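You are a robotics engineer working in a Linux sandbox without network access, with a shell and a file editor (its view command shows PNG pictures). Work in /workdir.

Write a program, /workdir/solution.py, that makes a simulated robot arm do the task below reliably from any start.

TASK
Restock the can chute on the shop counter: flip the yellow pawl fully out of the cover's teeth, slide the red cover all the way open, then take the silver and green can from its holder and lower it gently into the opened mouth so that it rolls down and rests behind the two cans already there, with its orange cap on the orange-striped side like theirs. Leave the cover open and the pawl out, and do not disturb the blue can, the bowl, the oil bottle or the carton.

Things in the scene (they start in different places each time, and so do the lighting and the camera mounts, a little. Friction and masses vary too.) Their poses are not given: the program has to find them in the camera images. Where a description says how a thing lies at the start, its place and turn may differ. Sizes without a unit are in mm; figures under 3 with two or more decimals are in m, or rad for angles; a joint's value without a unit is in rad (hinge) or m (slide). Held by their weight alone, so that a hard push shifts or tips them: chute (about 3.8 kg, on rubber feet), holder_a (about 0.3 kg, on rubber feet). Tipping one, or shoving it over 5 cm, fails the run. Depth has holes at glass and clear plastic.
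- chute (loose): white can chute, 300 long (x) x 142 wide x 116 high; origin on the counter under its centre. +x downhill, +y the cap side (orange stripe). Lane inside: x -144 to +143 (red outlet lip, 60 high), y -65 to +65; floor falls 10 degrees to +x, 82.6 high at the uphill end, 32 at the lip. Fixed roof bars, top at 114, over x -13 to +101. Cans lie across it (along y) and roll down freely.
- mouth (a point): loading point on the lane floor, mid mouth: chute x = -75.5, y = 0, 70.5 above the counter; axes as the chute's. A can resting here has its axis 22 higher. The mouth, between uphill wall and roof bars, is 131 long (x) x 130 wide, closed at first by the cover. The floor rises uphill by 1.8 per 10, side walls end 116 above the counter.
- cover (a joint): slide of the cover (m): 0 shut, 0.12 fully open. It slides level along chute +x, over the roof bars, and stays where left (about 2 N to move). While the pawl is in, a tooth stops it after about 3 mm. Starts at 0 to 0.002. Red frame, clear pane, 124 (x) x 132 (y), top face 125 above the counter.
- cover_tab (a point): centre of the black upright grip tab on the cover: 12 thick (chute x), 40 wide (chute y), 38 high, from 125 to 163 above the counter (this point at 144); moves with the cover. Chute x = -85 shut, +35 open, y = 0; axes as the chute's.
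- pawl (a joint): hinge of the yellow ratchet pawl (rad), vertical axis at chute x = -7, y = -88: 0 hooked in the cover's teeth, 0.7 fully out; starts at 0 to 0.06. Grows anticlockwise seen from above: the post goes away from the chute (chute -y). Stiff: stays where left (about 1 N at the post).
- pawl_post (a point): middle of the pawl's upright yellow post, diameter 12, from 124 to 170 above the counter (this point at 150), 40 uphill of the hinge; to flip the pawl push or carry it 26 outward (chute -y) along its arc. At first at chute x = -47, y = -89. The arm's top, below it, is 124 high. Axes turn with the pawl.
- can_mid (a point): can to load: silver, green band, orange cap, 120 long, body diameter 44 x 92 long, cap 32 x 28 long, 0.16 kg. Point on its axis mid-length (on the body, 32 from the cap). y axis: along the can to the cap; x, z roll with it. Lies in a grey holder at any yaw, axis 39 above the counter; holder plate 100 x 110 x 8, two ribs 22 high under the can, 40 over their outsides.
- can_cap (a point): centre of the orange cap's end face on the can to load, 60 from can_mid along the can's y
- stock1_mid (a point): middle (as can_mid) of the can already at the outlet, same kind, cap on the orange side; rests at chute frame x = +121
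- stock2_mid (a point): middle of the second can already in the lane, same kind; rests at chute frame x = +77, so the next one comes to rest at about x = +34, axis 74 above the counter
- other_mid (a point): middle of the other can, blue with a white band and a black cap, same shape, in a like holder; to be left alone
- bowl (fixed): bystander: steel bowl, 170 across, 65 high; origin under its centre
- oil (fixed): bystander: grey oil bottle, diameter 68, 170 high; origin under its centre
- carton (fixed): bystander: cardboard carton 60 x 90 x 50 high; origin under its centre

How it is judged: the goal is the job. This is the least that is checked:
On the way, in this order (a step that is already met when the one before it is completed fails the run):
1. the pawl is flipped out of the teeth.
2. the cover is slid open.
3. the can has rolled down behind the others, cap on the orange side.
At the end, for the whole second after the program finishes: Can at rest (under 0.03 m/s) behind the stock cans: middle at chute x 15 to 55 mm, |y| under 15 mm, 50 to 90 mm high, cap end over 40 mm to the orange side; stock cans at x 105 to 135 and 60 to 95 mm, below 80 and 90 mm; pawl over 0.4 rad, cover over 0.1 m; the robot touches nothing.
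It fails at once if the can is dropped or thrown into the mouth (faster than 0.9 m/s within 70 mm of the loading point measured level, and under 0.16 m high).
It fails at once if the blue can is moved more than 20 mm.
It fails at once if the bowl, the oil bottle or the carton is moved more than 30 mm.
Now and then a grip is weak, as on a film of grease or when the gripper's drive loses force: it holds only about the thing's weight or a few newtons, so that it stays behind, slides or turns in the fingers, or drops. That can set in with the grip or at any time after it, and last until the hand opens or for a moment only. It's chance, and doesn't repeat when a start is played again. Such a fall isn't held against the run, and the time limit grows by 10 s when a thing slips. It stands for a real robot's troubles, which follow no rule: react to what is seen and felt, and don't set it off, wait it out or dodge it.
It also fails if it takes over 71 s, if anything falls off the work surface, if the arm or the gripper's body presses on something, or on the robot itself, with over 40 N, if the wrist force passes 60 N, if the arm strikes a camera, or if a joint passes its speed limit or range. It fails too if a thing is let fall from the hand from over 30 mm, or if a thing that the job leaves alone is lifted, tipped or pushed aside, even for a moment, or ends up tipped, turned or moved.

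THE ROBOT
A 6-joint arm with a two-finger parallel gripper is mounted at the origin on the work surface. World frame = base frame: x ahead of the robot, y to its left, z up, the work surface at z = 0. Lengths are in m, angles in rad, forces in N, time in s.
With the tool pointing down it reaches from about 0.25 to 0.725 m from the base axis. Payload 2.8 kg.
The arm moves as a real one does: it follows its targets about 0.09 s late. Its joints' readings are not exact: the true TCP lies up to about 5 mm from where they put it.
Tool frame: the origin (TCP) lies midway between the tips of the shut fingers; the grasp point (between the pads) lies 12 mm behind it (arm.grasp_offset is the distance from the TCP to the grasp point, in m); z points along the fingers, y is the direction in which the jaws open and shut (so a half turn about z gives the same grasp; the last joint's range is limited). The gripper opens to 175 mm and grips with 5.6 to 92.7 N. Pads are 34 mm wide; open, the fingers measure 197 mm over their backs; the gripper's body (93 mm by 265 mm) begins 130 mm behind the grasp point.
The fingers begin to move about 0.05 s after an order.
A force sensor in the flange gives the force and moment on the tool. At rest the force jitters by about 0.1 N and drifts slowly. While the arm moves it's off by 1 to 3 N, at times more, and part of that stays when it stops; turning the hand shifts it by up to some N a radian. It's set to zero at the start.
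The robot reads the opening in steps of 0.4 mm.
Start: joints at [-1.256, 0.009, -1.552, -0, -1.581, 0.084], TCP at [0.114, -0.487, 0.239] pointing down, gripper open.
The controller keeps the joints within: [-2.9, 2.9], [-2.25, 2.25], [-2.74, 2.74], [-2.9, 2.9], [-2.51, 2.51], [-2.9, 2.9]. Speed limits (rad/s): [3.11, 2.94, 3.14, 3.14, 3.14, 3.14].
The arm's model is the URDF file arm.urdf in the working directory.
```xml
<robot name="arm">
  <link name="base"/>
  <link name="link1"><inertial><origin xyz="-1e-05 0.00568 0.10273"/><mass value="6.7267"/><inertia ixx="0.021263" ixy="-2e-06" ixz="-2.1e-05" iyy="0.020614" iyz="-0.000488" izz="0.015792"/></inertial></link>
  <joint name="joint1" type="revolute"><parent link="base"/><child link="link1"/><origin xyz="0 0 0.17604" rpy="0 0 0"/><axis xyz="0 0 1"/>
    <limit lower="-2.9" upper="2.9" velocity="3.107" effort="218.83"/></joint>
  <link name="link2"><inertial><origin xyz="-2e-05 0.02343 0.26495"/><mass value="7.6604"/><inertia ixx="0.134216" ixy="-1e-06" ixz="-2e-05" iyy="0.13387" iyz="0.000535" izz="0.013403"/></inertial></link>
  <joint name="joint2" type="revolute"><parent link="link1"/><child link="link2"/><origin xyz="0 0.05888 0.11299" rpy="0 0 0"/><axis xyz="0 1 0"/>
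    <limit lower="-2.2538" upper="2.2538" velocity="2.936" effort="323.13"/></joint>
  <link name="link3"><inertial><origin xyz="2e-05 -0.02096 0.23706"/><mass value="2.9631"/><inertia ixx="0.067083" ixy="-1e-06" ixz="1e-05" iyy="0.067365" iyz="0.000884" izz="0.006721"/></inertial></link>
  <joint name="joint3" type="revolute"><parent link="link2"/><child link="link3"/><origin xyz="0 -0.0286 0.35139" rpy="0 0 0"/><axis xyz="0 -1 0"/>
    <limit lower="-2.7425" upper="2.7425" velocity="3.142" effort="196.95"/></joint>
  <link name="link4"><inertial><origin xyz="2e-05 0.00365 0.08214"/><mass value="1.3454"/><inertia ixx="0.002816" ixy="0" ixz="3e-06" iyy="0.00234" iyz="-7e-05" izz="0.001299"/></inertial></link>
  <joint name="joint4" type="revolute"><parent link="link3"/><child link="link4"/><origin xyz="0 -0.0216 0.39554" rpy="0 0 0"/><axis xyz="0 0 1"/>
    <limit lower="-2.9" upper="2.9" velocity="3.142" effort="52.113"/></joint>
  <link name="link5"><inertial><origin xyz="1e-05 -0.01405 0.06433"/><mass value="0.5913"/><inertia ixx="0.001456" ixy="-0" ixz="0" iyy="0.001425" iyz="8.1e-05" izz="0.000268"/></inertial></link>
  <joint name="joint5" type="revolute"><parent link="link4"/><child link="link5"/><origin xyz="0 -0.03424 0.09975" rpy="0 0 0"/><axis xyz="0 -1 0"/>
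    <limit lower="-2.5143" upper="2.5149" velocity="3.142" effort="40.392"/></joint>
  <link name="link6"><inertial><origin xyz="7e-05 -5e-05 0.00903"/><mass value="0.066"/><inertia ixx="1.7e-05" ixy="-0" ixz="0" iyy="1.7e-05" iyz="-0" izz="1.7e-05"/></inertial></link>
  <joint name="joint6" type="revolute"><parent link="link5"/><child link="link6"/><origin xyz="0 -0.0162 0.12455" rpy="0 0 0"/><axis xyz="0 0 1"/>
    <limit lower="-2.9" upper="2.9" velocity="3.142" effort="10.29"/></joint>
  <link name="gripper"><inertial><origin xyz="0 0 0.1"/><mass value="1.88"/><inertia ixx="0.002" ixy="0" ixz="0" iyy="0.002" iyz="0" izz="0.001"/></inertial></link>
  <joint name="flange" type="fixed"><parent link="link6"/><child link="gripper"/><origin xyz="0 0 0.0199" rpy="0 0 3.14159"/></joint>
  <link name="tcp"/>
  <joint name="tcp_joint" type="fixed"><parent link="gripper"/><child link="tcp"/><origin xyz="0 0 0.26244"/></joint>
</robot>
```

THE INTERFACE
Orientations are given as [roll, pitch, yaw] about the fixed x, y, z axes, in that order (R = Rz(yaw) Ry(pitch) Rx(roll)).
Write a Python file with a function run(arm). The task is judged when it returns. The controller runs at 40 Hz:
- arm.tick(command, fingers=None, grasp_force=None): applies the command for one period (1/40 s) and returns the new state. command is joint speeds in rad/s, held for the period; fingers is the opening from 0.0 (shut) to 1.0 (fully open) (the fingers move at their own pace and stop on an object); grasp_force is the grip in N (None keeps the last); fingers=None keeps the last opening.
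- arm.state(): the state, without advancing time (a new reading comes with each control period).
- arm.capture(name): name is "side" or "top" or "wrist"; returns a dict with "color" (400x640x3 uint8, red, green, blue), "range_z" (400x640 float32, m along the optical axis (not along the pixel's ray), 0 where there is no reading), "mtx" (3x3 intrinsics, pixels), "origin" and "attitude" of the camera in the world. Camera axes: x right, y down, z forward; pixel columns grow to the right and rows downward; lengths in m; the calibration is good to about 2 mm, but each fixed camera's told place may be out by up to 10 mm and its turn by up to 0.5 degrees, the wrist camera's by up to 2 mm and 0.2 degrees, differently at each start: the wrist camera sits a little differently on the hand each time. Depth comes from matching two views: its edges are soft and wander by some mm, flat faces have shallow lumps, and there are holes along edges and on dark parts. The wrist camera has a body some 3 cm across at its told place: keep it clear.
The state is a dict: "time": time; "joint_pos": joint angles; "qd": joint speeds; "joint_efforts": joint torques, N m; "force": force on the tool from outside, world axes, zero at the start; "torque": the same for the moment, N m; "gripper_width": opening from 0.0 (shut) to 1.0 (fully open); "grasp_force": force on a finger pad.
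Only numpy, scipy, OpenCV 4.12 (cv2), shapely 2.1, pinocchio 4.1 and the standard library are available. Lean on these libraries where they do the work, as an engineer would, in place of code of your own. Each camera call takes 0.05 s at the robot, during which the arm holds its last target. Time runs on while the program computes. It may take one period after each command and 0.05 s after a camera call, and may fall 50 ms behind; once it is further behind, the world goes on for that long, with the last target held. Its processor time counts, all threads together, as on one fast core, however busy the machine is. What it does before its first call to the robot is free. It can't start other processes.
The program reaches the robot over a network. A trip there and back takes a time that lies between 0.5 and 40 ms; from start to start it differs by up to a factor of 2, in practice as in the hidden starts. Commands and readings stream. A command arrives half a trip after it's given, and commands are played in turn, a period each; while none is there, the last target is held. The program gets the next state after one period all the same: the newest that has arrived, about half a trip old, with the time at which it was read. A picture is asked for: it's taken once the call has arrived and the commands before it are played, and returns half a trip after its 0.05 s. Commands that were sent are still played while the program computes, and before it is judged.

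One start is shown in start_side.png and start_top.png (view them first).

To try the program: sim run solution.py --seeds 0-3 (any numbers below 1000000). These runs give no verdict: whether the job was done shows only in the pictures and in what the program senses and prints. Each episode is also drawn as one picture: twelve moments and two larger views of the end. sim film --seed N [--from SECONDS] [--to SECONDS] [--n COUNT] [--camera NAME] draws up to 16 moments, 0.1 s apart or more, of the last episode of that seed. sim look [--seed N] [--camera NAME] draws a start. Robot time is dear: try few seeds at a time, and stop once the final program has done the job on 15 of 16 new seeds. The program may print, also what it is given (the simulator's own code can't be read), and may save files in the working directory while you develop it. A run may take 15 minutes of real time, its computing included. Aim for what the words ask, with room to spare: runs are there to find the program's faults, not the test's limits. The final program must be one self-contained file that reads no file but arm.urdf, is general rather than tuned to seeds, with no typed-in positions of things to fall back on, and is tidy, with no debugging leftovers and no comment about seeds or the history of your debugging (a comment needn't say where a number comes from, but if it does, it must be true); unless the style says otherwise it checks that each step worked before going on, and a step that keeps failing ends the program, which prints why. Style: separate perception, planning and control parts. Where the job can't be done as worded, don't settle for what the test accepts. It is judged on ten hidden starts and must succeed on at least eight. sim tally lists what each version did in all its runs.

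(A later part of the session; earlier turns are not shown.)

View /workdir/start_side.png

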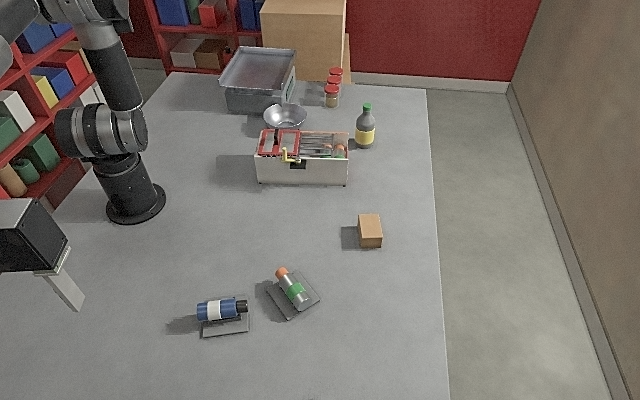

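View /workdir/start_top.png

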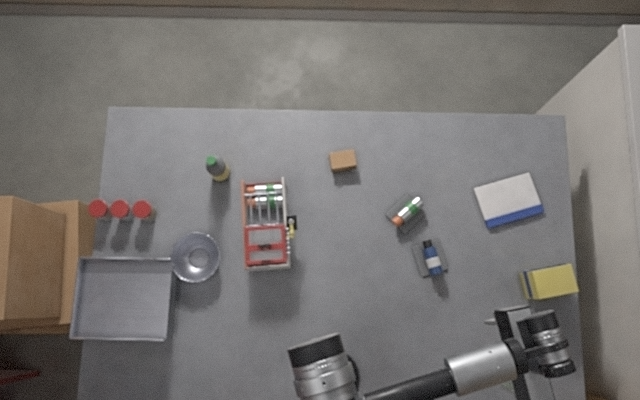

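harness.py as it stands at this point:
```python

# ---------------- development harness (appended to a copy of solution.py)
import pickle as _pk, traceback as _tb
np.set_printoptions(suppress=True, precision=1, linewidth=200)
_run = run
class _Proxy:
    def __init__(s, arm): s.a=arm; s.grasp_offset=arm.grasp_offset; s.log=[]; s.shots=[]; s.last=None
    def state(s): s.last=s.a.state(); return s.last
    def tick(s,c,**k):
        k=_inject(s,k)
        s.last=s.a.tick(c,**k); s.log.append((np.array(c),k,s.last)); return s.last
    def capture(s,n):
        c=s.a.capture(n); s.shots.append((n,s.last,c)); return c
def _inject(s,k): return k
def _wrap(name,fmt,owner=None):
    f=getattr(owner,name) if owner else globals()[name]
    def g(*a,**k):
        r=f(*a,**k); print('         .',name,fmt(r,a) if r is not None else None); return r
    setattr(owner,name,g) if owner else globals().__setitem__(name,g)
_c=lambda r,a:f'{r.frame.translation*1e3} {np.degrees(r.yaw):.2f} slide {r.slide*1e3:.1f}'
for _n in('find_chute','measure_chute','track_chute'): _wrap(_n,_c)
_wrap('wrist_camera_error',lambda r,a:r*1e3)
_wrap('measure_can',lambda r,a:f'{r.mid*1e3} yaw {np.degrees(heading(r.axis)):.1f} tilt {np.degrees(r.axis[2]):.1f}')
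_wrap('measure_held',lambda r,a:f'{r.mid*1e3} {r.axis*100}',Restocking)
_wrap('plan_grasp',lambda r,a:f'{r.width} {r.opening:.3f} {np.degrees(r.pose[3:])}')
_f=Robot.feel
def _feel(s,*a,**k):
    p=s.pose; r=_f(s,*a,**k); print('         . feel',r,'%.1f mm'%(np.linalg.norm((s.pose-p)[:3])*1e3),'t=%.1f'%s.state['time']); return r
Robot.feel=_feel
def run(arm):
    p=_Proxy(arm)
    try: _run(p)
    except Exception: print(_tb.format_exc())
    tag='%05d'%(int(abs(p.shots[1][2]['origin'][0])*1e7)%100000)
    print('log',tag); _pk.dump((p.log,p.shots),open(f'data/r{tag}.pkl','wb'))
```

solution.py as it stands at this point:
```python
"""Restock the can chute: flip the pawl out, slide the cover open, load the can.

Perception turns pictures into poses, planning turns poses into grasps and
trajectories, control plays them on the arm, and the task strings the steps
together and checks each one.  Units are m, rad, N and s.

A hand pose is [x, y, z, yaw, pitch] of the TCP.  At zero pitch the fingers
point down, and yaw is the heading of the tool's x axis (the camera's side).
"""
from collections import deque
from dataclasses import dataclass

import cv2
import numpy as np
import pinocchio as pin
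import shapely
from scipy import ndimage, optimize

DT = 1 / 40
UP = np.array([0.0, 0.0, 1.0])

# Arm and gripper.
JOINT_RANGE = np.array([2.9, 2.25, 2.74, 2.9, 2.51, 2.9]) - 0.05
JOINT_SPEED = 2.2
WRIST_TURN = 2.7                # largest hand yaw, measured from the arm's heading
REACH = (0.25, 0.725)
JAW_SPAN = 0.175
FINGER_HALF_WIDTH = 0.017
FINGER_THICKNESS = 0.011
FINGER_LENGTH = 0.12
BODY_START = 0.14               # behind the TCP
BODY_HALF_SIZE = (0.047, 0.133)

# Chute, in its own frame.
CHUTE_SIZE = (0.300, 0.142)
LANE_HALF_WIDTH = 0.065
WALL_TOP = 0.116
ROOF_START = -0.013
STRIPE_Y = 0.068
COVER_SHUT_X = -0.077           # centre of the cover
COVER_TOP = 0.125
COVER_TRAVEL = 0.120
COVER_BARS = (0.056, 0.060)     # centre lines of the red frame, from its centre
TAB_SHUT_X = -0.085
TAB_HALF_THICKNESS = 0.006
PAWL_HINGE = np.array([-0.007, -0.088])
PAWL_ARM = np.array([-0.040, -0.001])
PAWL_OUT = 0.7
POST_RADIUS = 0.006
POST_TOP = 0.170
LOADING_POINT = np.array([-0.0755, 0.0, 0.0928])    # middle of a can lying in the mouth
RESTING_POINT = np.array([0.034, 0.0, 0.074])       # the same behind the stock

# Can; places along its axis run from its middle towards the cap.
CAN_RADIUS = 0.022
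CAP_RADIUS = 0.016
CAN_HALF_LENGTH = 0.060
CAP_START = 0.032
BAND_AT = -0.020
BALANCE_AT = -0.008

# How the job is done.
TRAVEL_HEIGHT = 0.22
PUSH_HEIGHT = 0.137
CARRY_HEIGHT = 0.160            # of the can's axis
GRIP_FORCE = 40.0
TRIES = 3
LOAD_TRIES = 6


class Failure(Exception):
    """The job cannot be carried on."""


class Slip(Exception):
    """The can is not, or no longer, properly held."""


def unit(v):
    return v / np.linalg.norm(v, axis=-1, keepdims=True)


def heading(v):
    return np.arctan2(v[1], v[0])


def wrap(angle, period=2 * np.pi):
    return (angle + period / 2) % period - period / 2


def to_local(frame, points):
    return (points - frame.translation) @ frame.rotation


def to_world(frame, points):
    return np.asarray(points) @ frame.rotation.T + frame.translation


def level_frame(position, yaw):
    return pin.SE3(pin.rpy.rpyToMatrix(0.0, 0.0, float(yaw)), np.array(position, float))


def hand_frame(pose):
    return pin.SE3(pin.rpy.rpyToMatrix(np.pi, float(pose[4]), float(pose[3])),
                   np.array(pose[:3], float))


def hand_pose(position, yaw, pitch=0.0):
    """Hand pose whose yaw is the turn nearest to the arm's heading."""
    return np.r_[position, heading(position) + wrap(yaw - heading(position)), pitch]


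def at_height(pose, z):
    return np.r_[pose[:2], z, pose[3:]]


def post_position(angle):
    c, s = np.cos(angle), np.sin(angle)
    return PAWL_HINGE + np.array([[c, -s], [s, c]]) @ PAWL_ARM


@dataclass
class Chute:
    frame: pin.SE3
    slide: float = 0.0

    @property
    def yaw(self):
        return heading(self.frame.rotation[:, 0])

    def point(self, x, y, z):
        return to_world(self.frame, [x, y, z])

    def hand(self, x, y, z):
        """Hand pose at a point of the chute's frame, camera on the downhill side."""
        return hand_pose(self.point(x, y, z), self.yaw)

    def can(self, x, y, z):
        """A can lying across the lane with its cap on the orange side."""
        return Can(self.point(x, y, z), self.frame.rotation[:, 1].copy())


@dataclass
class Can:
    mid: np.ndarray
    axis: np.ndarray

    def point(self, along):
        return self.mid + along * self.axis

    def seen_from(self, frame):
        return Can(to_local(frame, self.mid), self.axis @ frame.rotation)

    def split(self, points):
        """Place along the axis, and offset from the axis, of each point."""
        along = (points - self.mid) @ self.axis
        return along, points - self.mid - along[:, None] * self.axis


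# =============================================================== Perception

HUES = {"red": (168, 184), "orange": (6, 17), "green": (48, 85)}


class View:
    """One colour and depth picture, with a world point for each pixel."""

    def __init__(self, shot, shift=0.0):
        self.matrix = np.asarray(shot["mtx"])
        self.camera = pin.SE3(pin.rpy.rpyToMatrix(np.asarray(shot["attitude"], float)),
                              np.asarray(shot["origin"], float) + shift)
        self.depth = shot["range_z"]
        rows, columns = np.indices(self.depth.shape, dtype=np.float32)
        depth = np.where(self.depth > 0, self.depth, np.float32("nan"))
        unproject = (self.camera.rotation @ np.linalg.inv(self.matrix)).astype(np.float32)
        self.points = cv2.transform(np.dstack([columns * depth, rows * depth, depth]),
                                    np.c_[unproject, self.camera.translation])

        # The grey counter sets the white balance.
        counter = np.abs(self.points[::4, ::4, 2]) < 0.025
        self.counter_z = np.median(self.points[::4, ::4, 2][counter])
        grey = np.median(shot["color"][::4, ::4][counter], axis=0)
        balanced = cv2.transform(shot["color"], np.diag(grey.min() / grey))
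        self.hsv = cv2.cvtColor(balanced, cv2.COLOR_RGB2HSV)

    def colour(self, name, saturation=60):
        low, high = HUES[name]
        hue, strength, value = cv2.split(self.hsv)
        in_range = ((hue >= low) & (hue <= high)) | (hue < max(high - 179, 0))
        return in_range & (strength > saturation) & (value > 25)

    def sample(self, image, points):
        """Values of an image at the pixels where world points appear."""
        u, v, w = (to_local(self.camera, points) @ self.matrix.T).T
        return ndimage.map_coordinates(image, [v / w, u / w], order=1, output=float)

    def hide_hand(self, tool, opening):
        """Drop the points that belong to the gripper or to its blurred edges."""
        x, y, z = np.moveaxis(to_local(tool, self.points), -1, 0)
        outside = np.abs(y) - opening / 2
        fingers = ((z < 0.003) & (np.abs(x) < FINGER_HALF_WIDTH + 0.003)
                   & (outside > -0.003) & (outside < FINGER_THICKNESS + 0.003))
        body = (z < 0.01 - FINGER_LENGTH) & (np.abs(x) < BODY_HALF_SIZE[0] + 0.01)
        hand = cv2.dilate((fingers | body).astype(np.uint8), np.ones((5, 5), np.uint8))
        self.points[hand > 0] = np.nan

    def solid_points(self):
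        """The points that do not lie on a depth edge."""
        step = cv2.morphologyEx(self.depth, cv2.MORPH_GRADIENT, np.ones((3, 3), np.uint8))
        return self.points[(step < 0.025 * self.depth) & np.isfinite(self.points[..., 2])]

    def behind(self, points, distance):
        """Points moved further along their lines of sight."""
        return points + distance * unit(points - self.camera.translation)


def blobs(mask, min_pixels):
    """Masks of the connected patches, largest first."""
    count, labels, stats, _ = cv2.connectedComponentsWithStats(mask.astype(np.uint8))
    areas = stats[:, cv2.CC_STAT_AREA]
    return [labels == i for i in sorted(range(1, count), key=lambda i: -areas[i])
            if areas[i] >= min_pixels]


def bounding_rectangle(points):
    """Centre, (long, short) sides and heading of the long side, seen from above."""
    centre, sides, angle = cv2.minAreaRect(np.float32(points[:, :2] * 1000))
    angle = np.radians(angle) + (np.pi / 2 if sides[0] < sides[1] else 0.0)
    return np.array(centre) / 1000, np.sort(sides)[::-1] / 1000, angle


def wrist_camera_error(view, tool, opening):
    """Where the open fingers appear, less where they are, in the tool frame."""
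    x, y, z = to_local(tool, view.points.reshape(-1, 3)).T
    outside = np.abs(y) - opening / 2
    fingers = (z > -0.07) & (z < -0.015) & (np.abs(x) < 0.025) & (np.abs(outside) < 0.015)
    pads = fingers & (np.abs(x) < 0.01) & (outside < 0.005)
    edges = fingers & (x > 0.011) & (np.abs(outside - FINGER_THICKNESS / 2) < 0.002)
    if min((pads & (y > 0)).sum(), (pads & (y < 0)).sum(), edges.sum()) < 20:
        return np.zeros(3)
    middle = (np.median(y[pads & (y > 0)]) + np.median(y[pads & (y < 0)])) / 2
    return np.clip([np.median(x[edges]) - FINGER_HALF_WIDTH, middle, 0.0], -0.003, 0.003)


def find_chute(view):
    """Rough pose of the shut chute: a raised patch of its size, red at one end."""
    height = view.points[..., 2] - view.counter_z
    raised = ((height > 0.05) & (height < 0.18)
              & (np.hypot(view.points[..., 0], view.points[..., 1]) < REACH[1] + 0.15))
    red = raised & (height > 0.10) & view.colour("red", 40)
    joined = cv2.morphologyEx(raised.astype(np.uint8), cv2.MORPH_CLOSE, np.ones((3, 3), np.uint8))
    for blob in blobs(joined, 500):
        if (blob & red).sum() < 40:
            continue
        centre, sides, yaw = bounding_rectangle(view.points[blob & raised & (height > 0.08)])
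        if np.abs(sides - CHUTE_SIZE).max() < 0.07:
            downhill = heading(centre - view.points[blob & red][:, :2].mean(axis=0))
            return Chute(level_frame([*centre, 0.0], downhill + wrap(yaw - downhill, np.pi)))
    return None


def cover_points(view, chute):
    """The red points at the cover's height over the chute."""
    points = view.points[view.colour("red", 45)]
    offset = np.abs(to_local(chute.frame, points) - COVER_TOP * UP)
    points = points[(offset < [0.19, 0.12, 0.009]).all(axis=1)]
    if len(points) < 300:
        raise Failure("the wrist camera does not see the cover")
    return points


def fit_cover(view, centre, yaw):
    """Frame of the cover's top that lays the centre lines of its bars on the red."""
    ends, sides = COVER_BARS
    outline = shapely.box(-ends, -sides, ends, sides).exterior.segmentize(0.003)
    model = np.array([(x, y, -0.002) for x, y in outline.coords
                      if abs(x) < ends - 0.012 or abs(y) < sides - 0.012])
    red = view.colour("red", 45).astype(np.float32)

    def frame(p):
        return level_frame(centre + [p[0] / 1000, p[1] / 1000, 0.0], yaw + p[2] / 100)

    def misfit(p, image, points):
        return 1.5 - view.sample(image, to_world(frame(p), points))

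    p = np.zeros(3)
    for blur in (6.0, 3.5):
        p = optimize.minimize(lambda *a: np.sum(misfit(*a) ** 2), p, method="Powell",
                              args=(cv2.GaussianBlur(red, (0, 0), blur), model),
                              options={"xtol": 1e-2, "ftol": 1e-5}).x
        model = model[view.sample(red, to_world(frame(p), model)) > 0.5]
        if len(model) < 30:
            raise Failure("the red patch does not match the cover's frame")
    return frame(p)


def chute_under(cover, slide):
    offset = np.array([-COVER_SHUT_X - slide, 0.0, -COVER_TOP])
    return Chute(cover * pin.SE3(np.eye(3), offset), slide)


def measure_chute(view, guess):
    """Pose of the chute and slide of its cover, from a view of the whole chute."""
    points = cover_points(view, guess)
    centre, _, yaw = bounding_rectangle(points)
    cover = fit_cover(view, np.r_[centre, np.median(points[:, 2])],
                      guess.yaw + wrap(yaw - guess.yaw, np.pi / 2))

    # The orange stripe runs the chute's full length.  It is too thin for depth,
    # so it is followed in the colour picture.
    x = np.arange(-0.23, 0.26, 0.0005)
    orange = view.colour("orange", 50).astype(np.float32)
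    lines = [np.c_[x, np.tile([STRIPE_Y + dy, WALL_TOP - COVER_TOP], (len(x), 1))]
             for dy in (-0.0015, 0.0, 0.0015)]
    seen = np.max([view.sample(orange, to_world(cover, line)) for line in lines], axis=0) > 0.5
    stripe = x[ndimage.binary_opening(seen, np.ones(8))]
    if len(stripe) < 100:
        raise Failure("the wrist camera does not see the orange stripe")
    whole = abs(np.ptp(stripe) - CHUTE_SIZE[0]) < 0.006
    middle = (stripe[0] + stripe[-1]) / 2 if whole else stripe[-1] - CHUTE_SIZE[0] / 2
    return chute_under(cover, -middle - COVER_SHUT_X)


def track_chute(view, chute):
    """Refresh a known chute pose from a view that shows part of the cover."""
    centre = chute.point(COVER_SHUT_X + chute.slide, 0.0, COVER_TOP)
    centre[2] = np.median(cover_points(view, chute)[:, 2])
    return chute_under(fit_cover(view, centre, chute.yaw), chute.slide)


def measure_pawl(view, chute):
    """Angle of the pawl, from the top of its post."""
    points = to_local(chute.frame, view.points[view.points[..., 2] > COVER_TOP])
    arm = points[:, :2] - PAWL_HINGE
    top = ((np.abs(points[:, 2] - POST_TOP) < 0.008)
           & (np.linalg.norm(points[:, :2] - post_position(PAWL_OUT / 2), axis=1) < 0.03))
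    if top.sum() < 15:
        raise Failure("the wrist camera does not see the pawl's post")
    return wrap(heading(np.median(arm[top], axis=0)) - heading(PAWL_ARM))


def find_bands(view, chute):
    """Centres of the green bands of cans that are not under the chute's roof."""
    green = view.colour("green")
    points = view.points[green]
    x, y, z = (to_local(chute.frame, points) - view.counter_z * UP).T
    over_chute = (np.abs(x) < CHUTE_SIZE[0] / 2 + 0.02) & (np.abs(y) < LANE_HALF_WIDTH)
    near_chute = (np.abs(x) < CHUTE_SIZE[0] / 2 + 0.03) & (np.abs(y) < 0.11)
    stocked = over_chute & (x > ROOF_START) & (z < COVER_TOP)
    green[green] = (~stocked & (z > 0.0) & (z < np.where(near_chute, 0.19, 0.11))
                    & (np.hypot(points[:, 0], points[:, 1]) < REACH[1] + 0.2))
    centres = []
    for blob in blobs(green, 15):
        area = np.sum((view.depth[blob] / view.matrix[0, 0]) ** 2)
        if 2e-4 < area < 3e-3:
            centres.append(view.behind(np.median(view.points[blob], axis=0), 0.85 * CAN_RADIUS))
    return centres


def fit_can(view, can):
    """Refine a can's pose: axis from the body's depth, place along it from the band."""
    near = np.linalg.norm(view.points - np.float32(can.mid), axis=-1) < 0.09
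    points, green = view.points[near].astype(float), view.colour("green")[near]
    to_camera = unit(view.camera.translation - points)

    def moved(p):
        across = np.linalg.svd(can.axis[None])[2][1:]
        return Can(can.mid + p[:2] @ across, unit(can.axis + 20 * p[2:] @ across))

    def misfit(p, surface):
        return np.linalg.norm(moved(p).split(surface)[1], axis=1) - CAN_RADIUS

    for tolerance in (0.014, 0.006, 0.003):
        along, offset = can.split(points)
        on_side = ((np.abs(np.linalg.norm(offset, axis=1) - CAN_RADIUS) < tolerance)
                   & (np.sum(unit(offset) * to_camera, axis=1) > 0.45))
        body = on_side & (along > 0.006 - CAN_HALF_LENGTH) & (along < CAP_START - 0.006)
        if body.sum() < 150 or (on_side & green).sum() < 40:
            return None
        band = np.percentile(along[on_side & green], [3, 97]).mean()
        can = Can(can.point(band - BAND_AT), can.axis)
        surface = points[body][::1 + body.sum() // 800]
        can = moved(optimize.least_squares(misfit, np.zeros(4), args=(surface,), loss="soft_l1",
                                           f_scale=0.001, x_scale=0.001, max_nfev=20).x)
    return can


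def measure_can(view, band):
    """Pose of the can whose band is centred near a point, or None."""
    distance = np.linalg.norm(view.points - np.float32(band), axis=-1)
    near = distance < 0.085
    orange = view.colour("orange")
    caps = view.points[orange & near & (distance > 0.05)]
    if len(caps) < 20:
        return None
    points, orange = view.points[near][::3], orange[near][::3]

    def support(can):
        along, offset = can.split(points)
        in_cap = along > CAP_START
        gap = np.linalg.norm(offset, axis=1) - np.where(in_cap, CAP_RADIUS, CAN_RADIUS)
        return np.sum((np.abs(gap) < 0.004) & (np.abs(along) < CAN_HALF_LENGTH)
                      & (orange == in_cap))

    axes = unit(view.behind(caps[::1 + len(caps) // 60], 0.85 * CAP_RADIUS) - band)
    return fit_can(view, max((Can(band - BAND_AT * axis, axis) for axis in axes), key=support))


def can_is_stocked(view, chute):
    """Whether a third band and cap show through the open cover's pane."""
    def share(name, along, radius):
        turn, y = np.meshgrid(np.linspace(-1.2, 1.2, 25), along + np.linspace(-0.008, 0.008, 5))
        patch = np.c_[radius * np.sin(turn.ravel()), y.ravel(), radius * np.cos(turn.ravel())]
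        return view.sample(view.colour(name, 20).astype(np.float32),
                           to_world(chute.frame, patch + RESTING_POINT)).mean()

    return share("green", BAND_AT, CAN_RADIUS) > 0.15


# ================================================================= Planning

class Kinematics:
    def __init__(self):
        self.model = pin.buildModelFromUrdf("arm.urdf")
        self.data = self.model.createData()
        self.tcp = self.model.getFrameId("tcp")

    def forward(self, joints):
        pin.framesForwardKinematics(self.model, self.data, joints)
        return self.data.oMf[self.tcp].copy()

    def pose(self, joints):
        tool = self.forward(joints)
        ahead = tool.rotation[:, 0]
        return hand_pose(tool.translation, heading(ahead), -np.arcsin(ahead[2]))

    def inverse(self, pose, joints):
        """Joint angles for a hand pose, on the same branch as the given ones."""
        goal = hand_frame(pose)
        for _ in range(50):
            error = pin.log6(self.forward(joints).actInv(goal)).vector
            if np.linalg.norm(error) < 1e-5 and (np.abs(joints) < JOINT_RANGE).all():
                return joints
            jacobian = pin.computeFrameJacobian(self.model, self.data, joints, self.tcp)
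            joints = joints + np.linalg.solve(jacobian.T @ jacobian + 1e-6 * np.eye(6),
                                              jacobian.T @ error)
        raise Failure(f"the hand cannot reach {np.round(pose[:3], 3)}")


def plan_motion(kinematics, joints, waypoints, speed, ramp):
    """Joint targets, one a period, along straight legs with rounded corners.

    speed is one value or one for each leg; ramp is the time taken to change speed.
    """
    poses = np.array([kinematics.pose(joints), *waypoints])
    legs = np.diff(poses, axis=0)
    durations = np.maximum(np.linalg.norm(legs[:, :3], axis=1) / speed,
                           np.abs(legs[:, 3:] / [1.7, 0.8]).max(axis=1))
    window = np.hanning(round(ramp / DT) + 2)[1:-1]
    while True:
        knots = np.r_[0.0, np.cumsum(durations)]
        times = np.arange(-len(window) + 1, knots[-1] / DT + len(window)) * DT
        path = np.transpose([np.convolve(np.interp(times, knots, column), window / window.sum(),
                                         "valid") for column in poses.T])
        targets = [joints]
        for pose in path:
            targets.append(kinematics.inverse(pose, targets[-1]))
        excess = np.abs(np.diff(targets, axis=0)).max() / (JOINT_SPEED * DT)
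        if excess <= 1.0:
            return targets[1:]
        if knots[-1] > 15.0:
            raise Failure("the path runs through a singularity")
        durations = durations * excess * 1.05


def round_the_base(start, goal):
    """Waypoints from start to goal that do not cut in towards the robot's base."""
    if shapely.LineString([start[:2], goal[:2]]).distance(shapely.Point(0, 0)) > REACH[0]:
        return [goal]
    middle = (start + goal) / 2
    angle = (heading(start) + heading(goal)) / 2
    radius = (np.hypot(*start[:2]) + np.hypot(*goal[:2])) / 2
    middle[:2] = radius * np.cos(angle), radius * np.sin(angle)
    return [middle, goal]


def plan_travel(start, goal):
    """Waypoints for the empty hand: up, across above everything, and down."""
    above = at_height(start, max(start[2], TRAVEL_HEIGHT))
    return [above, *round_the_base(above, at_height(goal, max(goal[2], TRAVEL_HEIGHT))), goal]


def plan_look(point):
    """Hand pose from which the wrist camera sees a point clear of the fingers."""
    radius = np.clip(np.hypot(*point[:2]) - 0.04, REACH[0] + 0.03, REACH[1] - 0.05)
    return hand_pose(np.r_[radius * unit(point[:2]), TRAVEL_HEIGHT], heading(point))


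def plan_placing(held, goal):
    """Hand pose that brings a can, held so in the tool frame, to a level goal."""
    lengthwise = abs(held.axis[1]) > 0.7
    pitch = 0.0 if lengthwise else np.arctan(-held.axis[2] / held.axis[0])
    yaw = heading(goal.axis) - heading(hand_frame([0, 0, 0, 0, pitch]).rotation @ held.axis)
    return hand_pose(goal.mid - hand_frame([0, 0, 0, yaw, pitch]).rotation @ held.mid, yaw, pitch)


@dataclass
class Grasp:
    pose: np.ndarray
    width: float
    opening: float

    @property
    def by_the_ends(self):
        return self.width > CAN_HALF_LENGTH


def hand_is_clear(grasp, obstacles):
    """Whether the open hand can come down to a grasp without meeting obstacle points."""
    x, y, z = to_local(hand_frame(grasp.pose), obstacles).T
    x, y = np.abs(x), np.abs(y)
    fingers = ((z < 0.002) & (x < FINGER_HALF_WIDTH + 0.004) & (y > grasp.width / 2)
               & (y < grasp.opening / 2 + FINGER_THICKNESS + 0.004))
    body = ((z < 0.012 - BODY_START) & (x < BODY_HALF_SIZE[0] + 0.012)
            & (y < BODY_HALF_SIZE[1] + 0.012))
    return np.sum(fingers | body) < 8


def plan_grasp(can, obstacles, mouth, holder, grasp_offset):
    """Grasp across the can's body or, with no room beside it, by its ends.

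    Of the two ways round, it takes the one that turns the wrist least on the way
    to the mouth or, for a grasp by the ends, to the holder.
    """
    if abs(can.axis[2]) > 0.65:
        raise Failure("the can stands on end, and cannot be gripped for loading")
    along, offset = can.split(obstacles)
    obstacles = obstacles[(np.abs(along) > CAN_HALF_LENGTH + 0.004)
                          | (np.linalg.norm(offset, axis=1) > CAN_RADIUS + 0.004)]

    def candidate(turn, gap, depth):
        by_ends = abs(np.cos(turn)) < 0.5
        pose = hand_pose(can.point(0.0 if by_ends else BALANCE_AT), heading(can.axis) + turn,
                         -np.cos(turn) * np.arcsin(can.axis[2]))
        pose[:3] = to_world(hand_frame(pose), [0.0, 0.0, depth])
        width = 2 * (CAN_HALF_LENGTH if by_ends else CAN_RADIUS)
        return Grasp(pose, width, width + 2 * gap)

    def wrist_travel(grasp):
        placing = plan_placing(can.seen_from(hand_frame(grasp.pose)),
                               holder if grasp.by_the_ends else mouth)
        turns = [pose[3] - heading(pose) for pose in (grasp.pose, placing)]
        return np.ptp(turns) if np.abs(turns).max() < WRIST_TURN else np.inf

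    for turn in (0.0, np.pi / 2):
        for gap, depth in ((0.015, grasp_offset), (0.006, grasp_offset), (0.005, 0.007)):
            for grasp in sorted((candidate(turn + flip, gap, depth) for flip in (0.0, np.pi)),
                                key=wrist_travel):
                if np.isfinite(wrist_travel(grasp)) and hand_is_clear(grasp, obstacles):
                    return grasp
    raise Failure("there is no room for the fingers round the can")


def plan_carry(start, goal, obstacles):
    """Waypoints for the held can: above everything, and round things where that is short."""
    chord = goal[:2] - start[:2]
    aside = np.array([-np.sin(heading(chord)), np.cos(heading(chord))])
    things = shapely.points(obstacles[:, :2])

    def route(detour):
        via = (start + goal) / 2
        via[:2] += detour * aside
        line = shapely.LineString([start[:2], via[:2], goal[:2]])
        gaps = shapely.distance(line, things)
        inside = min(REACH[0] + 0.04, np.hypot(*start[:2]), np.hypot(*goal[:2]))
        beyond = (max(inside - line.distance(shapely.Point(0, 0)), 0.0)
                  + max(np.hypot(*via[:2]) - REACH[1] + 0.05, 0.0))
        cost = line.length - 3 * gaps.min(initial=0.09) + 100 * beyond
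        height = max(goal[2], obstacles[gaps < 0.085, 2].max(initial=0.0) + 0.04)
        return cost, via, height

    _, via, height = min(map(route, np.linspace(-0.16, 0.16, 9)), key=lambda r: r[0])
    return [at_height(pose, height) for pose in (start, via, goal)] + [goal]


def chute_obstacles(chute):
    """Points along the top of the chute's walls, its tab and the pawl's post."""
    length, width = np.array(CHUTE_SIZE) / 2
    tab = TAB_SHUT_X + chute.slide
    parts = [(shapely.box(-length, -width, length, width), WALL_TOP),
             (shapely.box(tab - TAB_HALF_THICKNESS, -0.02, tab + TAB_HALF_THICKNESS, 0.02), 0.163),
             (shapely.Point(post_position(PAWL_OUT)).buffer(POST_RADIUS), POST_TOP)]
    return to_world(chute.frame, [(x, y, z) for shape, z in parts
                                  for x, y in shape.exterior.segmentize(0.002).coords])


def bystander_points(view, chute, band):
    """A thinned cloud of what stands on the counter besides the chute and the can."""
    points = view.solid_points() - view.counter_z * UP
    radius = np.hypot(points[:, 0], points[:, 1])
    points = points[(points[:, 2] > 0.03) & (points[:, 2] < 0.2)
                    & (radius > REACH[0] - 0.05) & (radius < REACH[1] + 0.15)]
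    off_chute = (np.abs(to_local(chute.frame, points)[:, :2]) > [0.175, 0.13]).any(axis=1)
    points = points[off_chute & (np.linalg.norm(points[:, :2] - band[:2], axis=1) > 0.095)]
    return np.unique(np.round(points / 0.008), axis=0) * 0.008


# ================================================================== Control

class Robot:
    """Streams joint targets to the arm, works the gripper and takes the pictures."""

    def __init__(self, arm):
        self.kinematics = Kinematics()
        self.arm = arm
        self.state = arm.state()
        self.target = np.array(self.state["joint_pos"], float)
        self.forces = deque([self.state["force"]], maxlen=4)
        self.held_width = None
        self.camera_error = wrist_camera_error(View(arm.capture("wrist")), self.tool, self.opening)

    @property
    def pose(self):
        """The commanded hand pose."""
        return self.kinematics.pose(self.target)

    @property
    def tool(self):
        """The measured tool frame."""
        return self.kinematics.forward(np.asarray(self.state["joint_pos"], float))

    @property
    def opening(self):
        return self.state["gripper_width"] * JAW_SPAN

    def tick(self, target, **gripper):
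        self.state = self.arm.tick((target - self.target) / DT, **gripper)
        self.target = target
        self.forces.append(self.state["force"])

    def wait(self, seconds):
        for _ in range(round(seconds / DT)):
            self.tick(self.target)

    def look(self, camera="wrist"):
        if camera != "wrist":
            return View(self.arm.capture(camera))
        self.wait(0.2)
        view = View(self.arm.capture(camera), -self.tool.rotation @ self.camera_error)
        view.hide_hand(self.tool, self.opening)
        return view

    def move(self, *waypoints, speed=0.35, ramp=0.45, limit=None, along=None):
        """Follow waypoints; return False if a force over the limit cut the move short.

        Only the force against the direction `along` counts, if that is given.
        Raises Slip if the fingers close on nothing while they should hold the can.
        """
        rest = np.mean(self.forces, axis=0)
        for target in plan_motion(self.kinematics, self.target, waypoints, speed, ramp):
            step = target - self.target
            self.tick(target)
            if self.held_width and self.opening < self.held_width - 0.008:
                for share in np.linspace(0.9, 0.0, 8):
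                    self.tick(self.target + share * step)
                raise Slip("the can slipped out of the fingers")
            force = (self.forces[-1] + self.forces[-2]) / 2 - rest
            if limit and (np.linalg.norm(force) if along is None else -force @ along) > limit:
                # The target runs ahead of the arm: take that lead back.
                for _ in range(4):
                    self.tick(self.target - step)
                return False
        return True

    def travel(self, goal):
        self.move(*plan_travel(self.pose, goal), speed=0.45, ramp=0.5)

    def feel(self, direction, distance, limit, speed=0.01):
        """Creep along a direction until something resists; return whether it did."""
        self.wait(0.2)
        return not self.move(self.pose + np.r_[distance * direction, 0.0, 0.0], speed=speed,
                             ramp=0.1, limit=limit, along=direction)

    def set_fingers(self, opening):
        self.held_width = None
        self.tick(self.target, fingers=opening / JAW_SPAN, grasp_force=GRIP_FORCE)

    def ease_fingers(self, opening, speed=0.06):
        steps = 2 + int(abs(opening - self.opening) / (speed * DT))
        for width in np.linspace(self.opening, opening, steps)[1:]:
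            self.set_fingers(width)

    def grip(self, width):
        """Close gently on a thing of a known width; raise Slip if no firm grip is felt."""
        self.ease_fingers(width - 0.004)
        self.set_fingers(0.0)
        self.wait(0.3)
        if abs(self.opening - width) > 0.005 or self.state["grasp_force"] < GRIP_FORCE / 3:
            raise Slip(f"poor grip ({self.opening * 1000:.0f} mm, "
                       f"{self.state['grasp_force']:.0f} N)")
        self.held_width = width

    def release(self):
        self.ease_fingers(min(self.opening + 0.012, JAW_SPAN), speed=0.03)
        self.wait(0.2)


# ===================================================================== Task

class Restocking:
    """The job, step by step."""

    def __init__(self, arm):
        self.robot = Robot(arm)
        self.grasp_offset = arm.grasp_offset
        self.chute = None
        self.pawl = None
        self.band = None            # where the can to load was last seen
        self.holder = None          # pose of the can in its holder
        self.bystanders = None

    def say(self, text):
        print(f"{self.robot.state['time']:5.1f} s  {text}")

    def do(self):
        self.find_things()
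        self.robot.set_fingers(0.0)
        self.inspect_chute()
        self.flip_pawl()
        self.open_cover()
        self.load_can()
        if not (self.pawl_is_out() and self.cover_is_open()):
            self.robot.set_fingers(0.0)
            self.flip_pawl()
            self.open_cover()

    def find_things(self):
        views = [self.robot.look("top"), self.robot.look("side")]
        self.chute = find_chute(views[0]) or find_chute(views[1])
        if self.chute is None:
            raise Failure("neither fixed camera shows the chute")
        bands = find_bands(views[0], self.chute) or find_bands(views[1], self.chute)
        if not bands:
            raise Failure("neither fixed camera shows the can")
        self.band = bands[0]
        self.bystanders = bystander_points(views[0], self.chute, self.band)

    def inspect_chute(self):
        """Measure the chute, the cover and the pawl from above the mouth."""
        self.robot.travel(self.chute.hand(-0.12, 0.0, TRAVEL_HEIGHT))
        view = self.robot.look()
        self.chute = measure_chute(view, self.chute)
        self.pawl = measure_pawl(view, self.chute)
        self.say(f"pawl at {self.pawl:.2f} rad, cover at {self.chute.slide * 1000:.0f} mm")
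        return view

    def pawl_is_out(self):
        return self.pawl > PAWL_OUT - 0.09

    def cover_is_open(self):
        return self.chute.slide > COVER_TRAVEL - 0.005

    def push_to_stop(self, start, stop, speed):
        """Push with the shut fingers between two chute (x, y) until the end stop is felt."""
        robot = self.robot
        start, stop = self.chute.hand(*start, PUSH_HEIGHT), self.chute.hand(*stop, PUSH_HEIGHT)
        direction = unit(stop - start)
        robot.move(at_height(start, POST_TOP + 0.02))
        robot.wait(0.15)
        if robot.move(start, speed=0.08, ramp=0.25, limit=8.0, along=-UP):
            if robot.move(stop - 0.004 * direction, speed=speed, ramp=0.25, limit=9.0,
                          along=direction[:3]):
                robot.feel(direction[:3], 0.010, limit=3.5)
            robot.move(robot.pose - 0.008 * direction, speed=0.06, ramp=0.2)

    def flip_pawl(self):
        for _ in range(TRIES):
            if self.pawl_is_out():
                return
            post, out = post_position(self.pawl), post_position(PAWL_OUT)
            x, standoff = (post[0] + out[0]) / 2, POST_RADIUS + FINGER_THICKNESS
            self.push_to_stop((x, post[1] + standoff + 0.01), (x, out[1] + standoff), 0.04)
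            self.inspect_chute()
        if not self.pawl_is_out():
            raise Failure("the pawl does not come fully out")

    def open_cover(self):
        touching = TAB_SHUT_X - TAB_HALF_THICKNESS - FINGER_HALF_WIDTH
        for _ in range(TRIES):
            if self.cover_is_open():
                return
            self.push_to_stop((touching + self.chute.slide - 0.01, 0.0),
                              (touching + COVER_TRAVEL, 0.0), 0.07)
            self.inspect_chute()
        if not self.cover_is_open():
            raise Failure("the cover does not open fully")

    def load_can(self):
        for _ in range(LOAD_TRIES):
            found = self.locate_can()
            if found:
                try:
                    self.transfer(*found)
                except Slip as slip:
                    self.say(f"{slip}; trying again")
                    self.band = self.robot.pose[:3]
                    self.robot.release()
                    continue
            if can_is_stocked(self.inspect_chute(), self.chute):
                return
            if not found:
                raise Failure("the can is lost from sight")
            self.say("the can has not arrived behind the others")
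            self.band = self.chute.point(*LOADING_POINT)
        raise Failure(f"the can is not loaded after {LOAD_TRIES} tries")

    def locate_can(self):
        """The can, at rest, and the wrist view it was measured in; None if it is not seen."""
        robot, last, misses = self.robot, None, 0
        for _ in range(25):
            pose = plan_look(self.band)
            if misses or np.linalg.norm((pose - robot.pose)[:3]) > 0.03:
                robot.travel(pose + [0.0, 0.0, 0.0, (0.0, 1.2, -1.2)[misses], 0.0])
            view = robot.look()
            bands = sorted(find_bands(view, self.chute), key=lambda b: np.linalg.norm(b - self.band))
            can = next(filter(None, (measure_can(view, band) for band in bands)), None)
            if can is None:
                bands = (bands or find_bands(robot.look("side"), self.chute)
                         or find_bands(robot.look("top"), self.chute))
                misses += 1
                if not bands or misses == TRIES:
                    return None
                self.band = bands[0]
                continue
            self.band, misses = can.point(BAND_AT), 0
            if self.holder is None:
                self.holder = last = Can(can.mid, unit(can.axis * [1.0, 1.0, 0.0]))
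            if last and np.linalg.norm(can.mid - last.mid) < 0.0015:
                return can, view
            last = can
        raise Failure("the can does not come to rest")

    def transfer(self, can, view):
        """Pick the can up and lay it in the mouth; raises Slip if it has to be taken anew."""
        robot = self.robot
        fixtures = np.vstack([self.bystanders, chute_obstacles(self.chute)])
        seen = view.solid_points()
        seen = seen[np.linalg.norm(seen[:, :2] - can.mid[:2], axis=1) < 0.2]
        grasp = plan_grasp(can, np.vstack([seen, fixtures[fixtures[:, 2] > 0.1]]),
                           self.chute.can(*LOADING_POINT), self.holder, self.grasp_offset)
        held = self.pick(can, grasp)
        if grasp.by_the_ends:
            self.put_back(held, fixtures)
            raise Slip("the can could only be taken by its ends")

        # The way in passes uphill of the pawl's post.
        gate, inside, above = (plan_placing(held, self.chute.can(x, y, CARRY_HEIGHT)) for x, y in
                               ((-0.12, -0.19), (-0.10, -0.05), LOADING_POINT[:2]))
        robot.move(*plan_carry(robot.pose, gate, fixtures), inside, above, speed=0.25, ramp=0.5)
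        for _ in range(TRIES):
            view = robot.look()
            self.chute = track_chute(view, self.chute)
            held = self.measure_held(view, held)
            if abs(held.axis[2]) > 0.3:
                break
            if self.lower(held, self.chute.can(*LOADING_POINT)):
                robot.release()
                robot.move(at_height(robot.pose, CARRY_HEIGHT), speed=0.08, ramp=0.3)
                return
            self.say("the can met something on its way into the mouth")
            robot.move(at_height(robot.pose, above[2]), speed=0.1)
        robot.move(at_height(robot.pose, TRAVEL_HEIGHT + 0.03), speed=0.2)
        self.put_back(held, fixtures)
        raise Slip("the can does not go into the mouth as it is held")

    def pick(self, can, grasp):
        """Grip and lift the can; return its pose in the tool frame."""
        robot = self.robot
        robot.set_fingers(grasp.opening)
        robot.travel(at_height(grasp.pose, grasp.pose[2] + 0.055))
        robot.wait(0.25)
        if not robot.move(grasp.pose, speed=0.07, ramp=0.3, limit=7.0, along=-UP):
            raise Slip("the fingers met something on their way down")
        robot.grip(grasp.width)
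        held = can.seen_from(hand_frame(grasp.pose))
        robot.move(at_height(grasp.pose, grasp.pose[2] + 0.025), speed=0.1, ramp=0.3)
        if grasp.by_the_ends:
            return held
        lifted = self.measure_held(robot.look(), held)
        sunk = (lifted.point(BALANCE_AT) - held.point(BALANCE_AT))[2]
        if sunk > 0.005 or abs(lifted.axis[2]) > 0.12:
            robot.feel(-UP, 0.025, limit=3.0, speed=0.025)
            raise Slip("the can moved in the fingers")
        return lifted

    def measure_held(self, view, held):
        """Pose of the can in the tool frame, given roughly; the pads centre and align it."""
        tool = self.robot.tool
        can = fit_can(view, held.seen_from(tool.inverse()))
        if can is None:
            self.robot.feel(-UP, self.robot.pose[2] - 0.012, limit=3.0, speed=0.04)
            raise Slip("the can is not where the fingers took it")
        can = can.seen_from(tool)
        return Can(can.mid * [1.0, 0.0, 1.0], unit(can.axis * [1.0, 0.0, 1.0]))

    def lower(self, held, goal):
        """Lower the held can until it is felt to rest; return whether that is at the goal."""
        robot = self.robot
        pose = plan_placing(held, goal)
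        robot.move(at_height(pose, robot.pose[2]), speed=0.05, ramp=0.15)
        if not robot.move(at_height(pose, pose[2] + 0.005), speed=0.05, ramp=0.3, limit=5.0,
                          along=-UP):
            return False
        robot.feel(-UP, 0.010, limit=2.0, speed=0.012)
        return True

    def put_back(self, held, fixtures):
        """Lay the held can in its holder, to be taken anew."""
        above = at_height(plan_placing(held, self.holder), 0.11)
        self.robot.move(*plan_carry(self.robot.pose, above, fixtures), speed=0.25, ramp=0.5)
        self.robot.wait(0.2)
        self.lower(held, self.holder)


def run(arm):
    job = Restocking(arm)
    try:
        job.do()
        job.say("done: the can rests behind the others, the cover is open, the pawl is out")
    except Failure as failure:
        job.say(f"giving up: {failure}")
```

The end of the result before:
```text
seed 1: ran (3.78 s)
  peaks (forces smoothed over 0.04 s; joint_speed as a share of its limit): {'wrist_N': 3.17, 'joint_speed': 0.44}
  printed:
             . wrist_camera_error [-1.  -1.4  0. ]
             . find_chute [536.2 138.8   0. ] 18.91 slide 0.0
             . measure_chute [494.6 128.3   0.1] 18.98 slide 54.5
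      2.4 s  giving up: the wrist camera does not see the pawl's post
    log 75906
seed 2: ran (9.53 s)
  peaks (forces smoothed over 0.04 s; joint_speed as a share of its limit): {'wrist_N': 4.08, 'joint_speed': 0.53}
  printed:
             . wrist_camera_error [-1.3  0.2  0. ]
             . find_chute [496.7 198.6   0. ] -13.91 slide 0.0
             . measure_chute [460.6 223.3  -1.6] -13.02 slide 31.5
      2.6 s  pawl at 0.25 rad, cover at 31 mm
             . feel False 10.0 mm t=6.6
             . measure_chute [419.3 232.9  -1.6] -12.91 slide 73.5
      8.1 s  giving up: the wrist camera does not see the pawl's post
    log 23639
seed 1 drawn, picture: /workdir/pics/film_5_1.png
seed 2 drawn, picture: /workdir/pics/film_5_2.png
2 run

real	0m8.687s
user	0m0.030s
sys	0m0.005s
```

```bash
cd /workdir; cat > shots.py <<'E'
import sys,pickle,cv2,numpy as np
from solution import *
ims=[]
for tag in sys.argv[1:]:
  log,shots=pickle.load(open(f'data/r{tag}.pkl','rb'))
  for n,s,c in shots[3:]:
    im=c['color'][:300,:,::-1].copy(); cv2.putText(im,'%s %.1f'%(n,s['time']),(5,15),0,.5,(0,255,255))
    v=View(c); m=np.zeros_like(c['color'])
    for k,col in(('red',(0,0,255)),('orange',(0,160,255)),('green',(0,255,0))): m[v.colour(k,50)]=col
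    ims.append(np.hstack([im,m[:300,160:480]]))
while len(ims)%2: ims.append(ims[0]*0)
cv2.imwrite('m.png',np.vstack([np.hstack(ims[i:i+2]) for i in range(0,len(ims),2)]))
E
python3 shots.py 75906 23639
```

View /workdir/m.png

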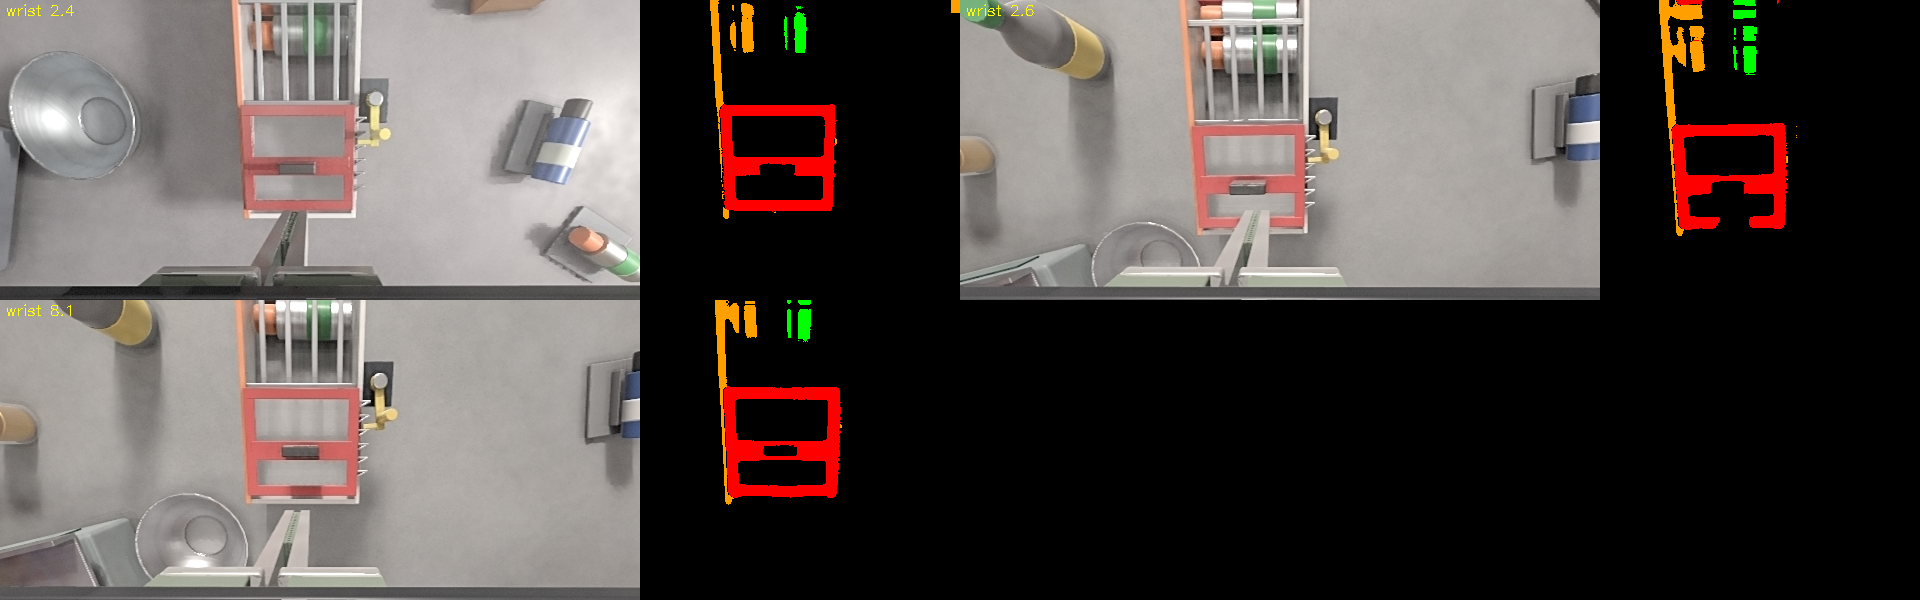

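```bash
cd /workdir; python3 - <<'E'
s=open('solution.py').read()
s=s.replace('''    # The orange stripe runs the chute's full length.  It is too thin for depth,
    # so it is followed in the colour picture.
    x = np.arange(-0.23, 0.26, 0.0005)''','''    # The orange stripe starts at the chute's uphill end.  It is too thin for
    # depth, so it is followed in the colour picture.
    x = np.arange(-0.21, 0.15, 0.0005)''')
s=s.replace('''    whole = abs(np.ptp(stripe) - CHUTE_SIZE[0]) < 0.006
    middle = (stripe[0] + stripe[-1]) / 2 if whole else stripe[-1] - CHUTE_SIZE[0] / 2
    return chute_under(cover, -middle - COVER_SHUT_X)''','''    return chute_under(cover, -stripe[0] - CHUTE_SIZE[0] / 2 - COVER_SHUT_X)''')
s=s.replace("from a view of the whole chute","from a view of the whole cover")
s=s.replace("self.chute.hand(-0.12, 0.0, TRAVEL_HEIGHT)","self.chute.hand(-0.09, 0.0, TRAVEL_HEIGHT)")
open('solution.py','w').write(s)
E
cat solution.py harness.py > dev.py; time sim run dev.py --seeds 1-2
```

```text
seed 1: ran (31.7 s)
  peaks (forces smoothed over 0.04 s; joint_speed as a share of its limit): {'wrist_N': 10.32, 'joint_speed': 0.55}
  printed:
             . wrist_camera_error [-1.  -1.4  0. ]
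             . find_chute [536.2 138.8   0. ] 18.91 slide 0.0
             . measure_chute [544.5 145.2  -0.1] 18.97 slide 2.0
      2.5 s  pawl at 0.04 rad, cover at 2 mm
             . feel True 6.4 mm t=6.4
             . measure_chute [545.1 145.1  -0.1] 19.09 slide 0.5
      7.9 s  pawl at 0.70 rad, cover at 0 mm
             . feel True 3.9 mm t=12.5
             . measure_chute [544.5 144.7   0.5] 19.16 slide 120.5
     14.0 s  pawl at 0.70 rad, cover at 120 mm
             . measure_can [ 482.4 -395.    38.9] yaw 78.6 tilt -0.5
             . plan_grasp 0.044 0.074 [-101.4   -0.5]
             . measure_held [ -7.2   0.  -11.2] [-100.     0.    -0.8]
             . track_chute [545.8 143.8   0.5] 18.37 slide 120.5
             . measure_held [ -7.1  -0.  -11.2] [-100.     0.    -0.8]
             . feel True 6.7 mm t=26.6
             . measure_chute [588.4 160.2   0.5] 18.86 slide 74.0
     30.3 s  giving up: the wrist camera does not see the pawl's post
    log 75906
seed 2: ran (38.03 s)
  peaks (forces smoothed over 0.04 s; joint_speed as a share of its limit): {'wrist_N': 14.87, 'joint_speed': 0.53}
  printed:
             . wrist_camera_error [-1.3  0.2  0. ]
             . find_chute [496.7 198.6   0. ] -13.91 slide 0.0
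             . measure_chute [488.3 216.4  -1.7] -13.05 slide 3.0
      2.7 s  pawl at 0.03 rad, cover at 3 mm
             . feel True 5.6 mm t=6.5
             . measure_chute [489.3 215.9  -1.7] -12.96 slide 1.0
      8.0 s  pawl at 0.68 rad, cover at 1 mm
             . feel True 4.6 mm t=12.8
             . measure_chute [488.8 215.9  -1.4] -13.06 slide 121.0
     14.2 s  pawl at 0.69 rad, cover at 121 mm
             . measure_can [ 536.8 -371.4   37.1] yaw 125.1 tilt -0.4
             . plan_grasp 0.044 0.074 [-54.9  -0.4]
     19.8 s  poor grip (44 mm, 8 N); trying again
             . measure_can [ 537.3 -371.2   37.2] yaw 124.9 tilt -0.4
             . measure_can [ 537.1 -371.4   37.4] yaw 125.0 tilt -0.2
             . plan_grasp 0.044 0.074 [-55.   -0.2]
             . measure_held [ -9.    0.  -11.4] [-100.    -0.     0.1]
             . track_chute [489.3 214.9  -1.6] -13.67 slide 121.0
             . measure_held [ -9.    0.  -11.5] [-100.    -0.     0.3]
             . feel True 5.8 mm t=32.9
             . measure_chute [533.9 205.5  -1.4] -13.25 slide 75.0
     36.6 s  giving up: the wrist camera does not see the pawl's post
    log 23639
seed 1 drawn, picture: /workdir/pics/film_7_1.png
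seed 2 drawn, picture: /workdir/pics/film_7_2.png
2 run

real	0m25.601s
user	0m0.023s
sys	0m0.003s
```

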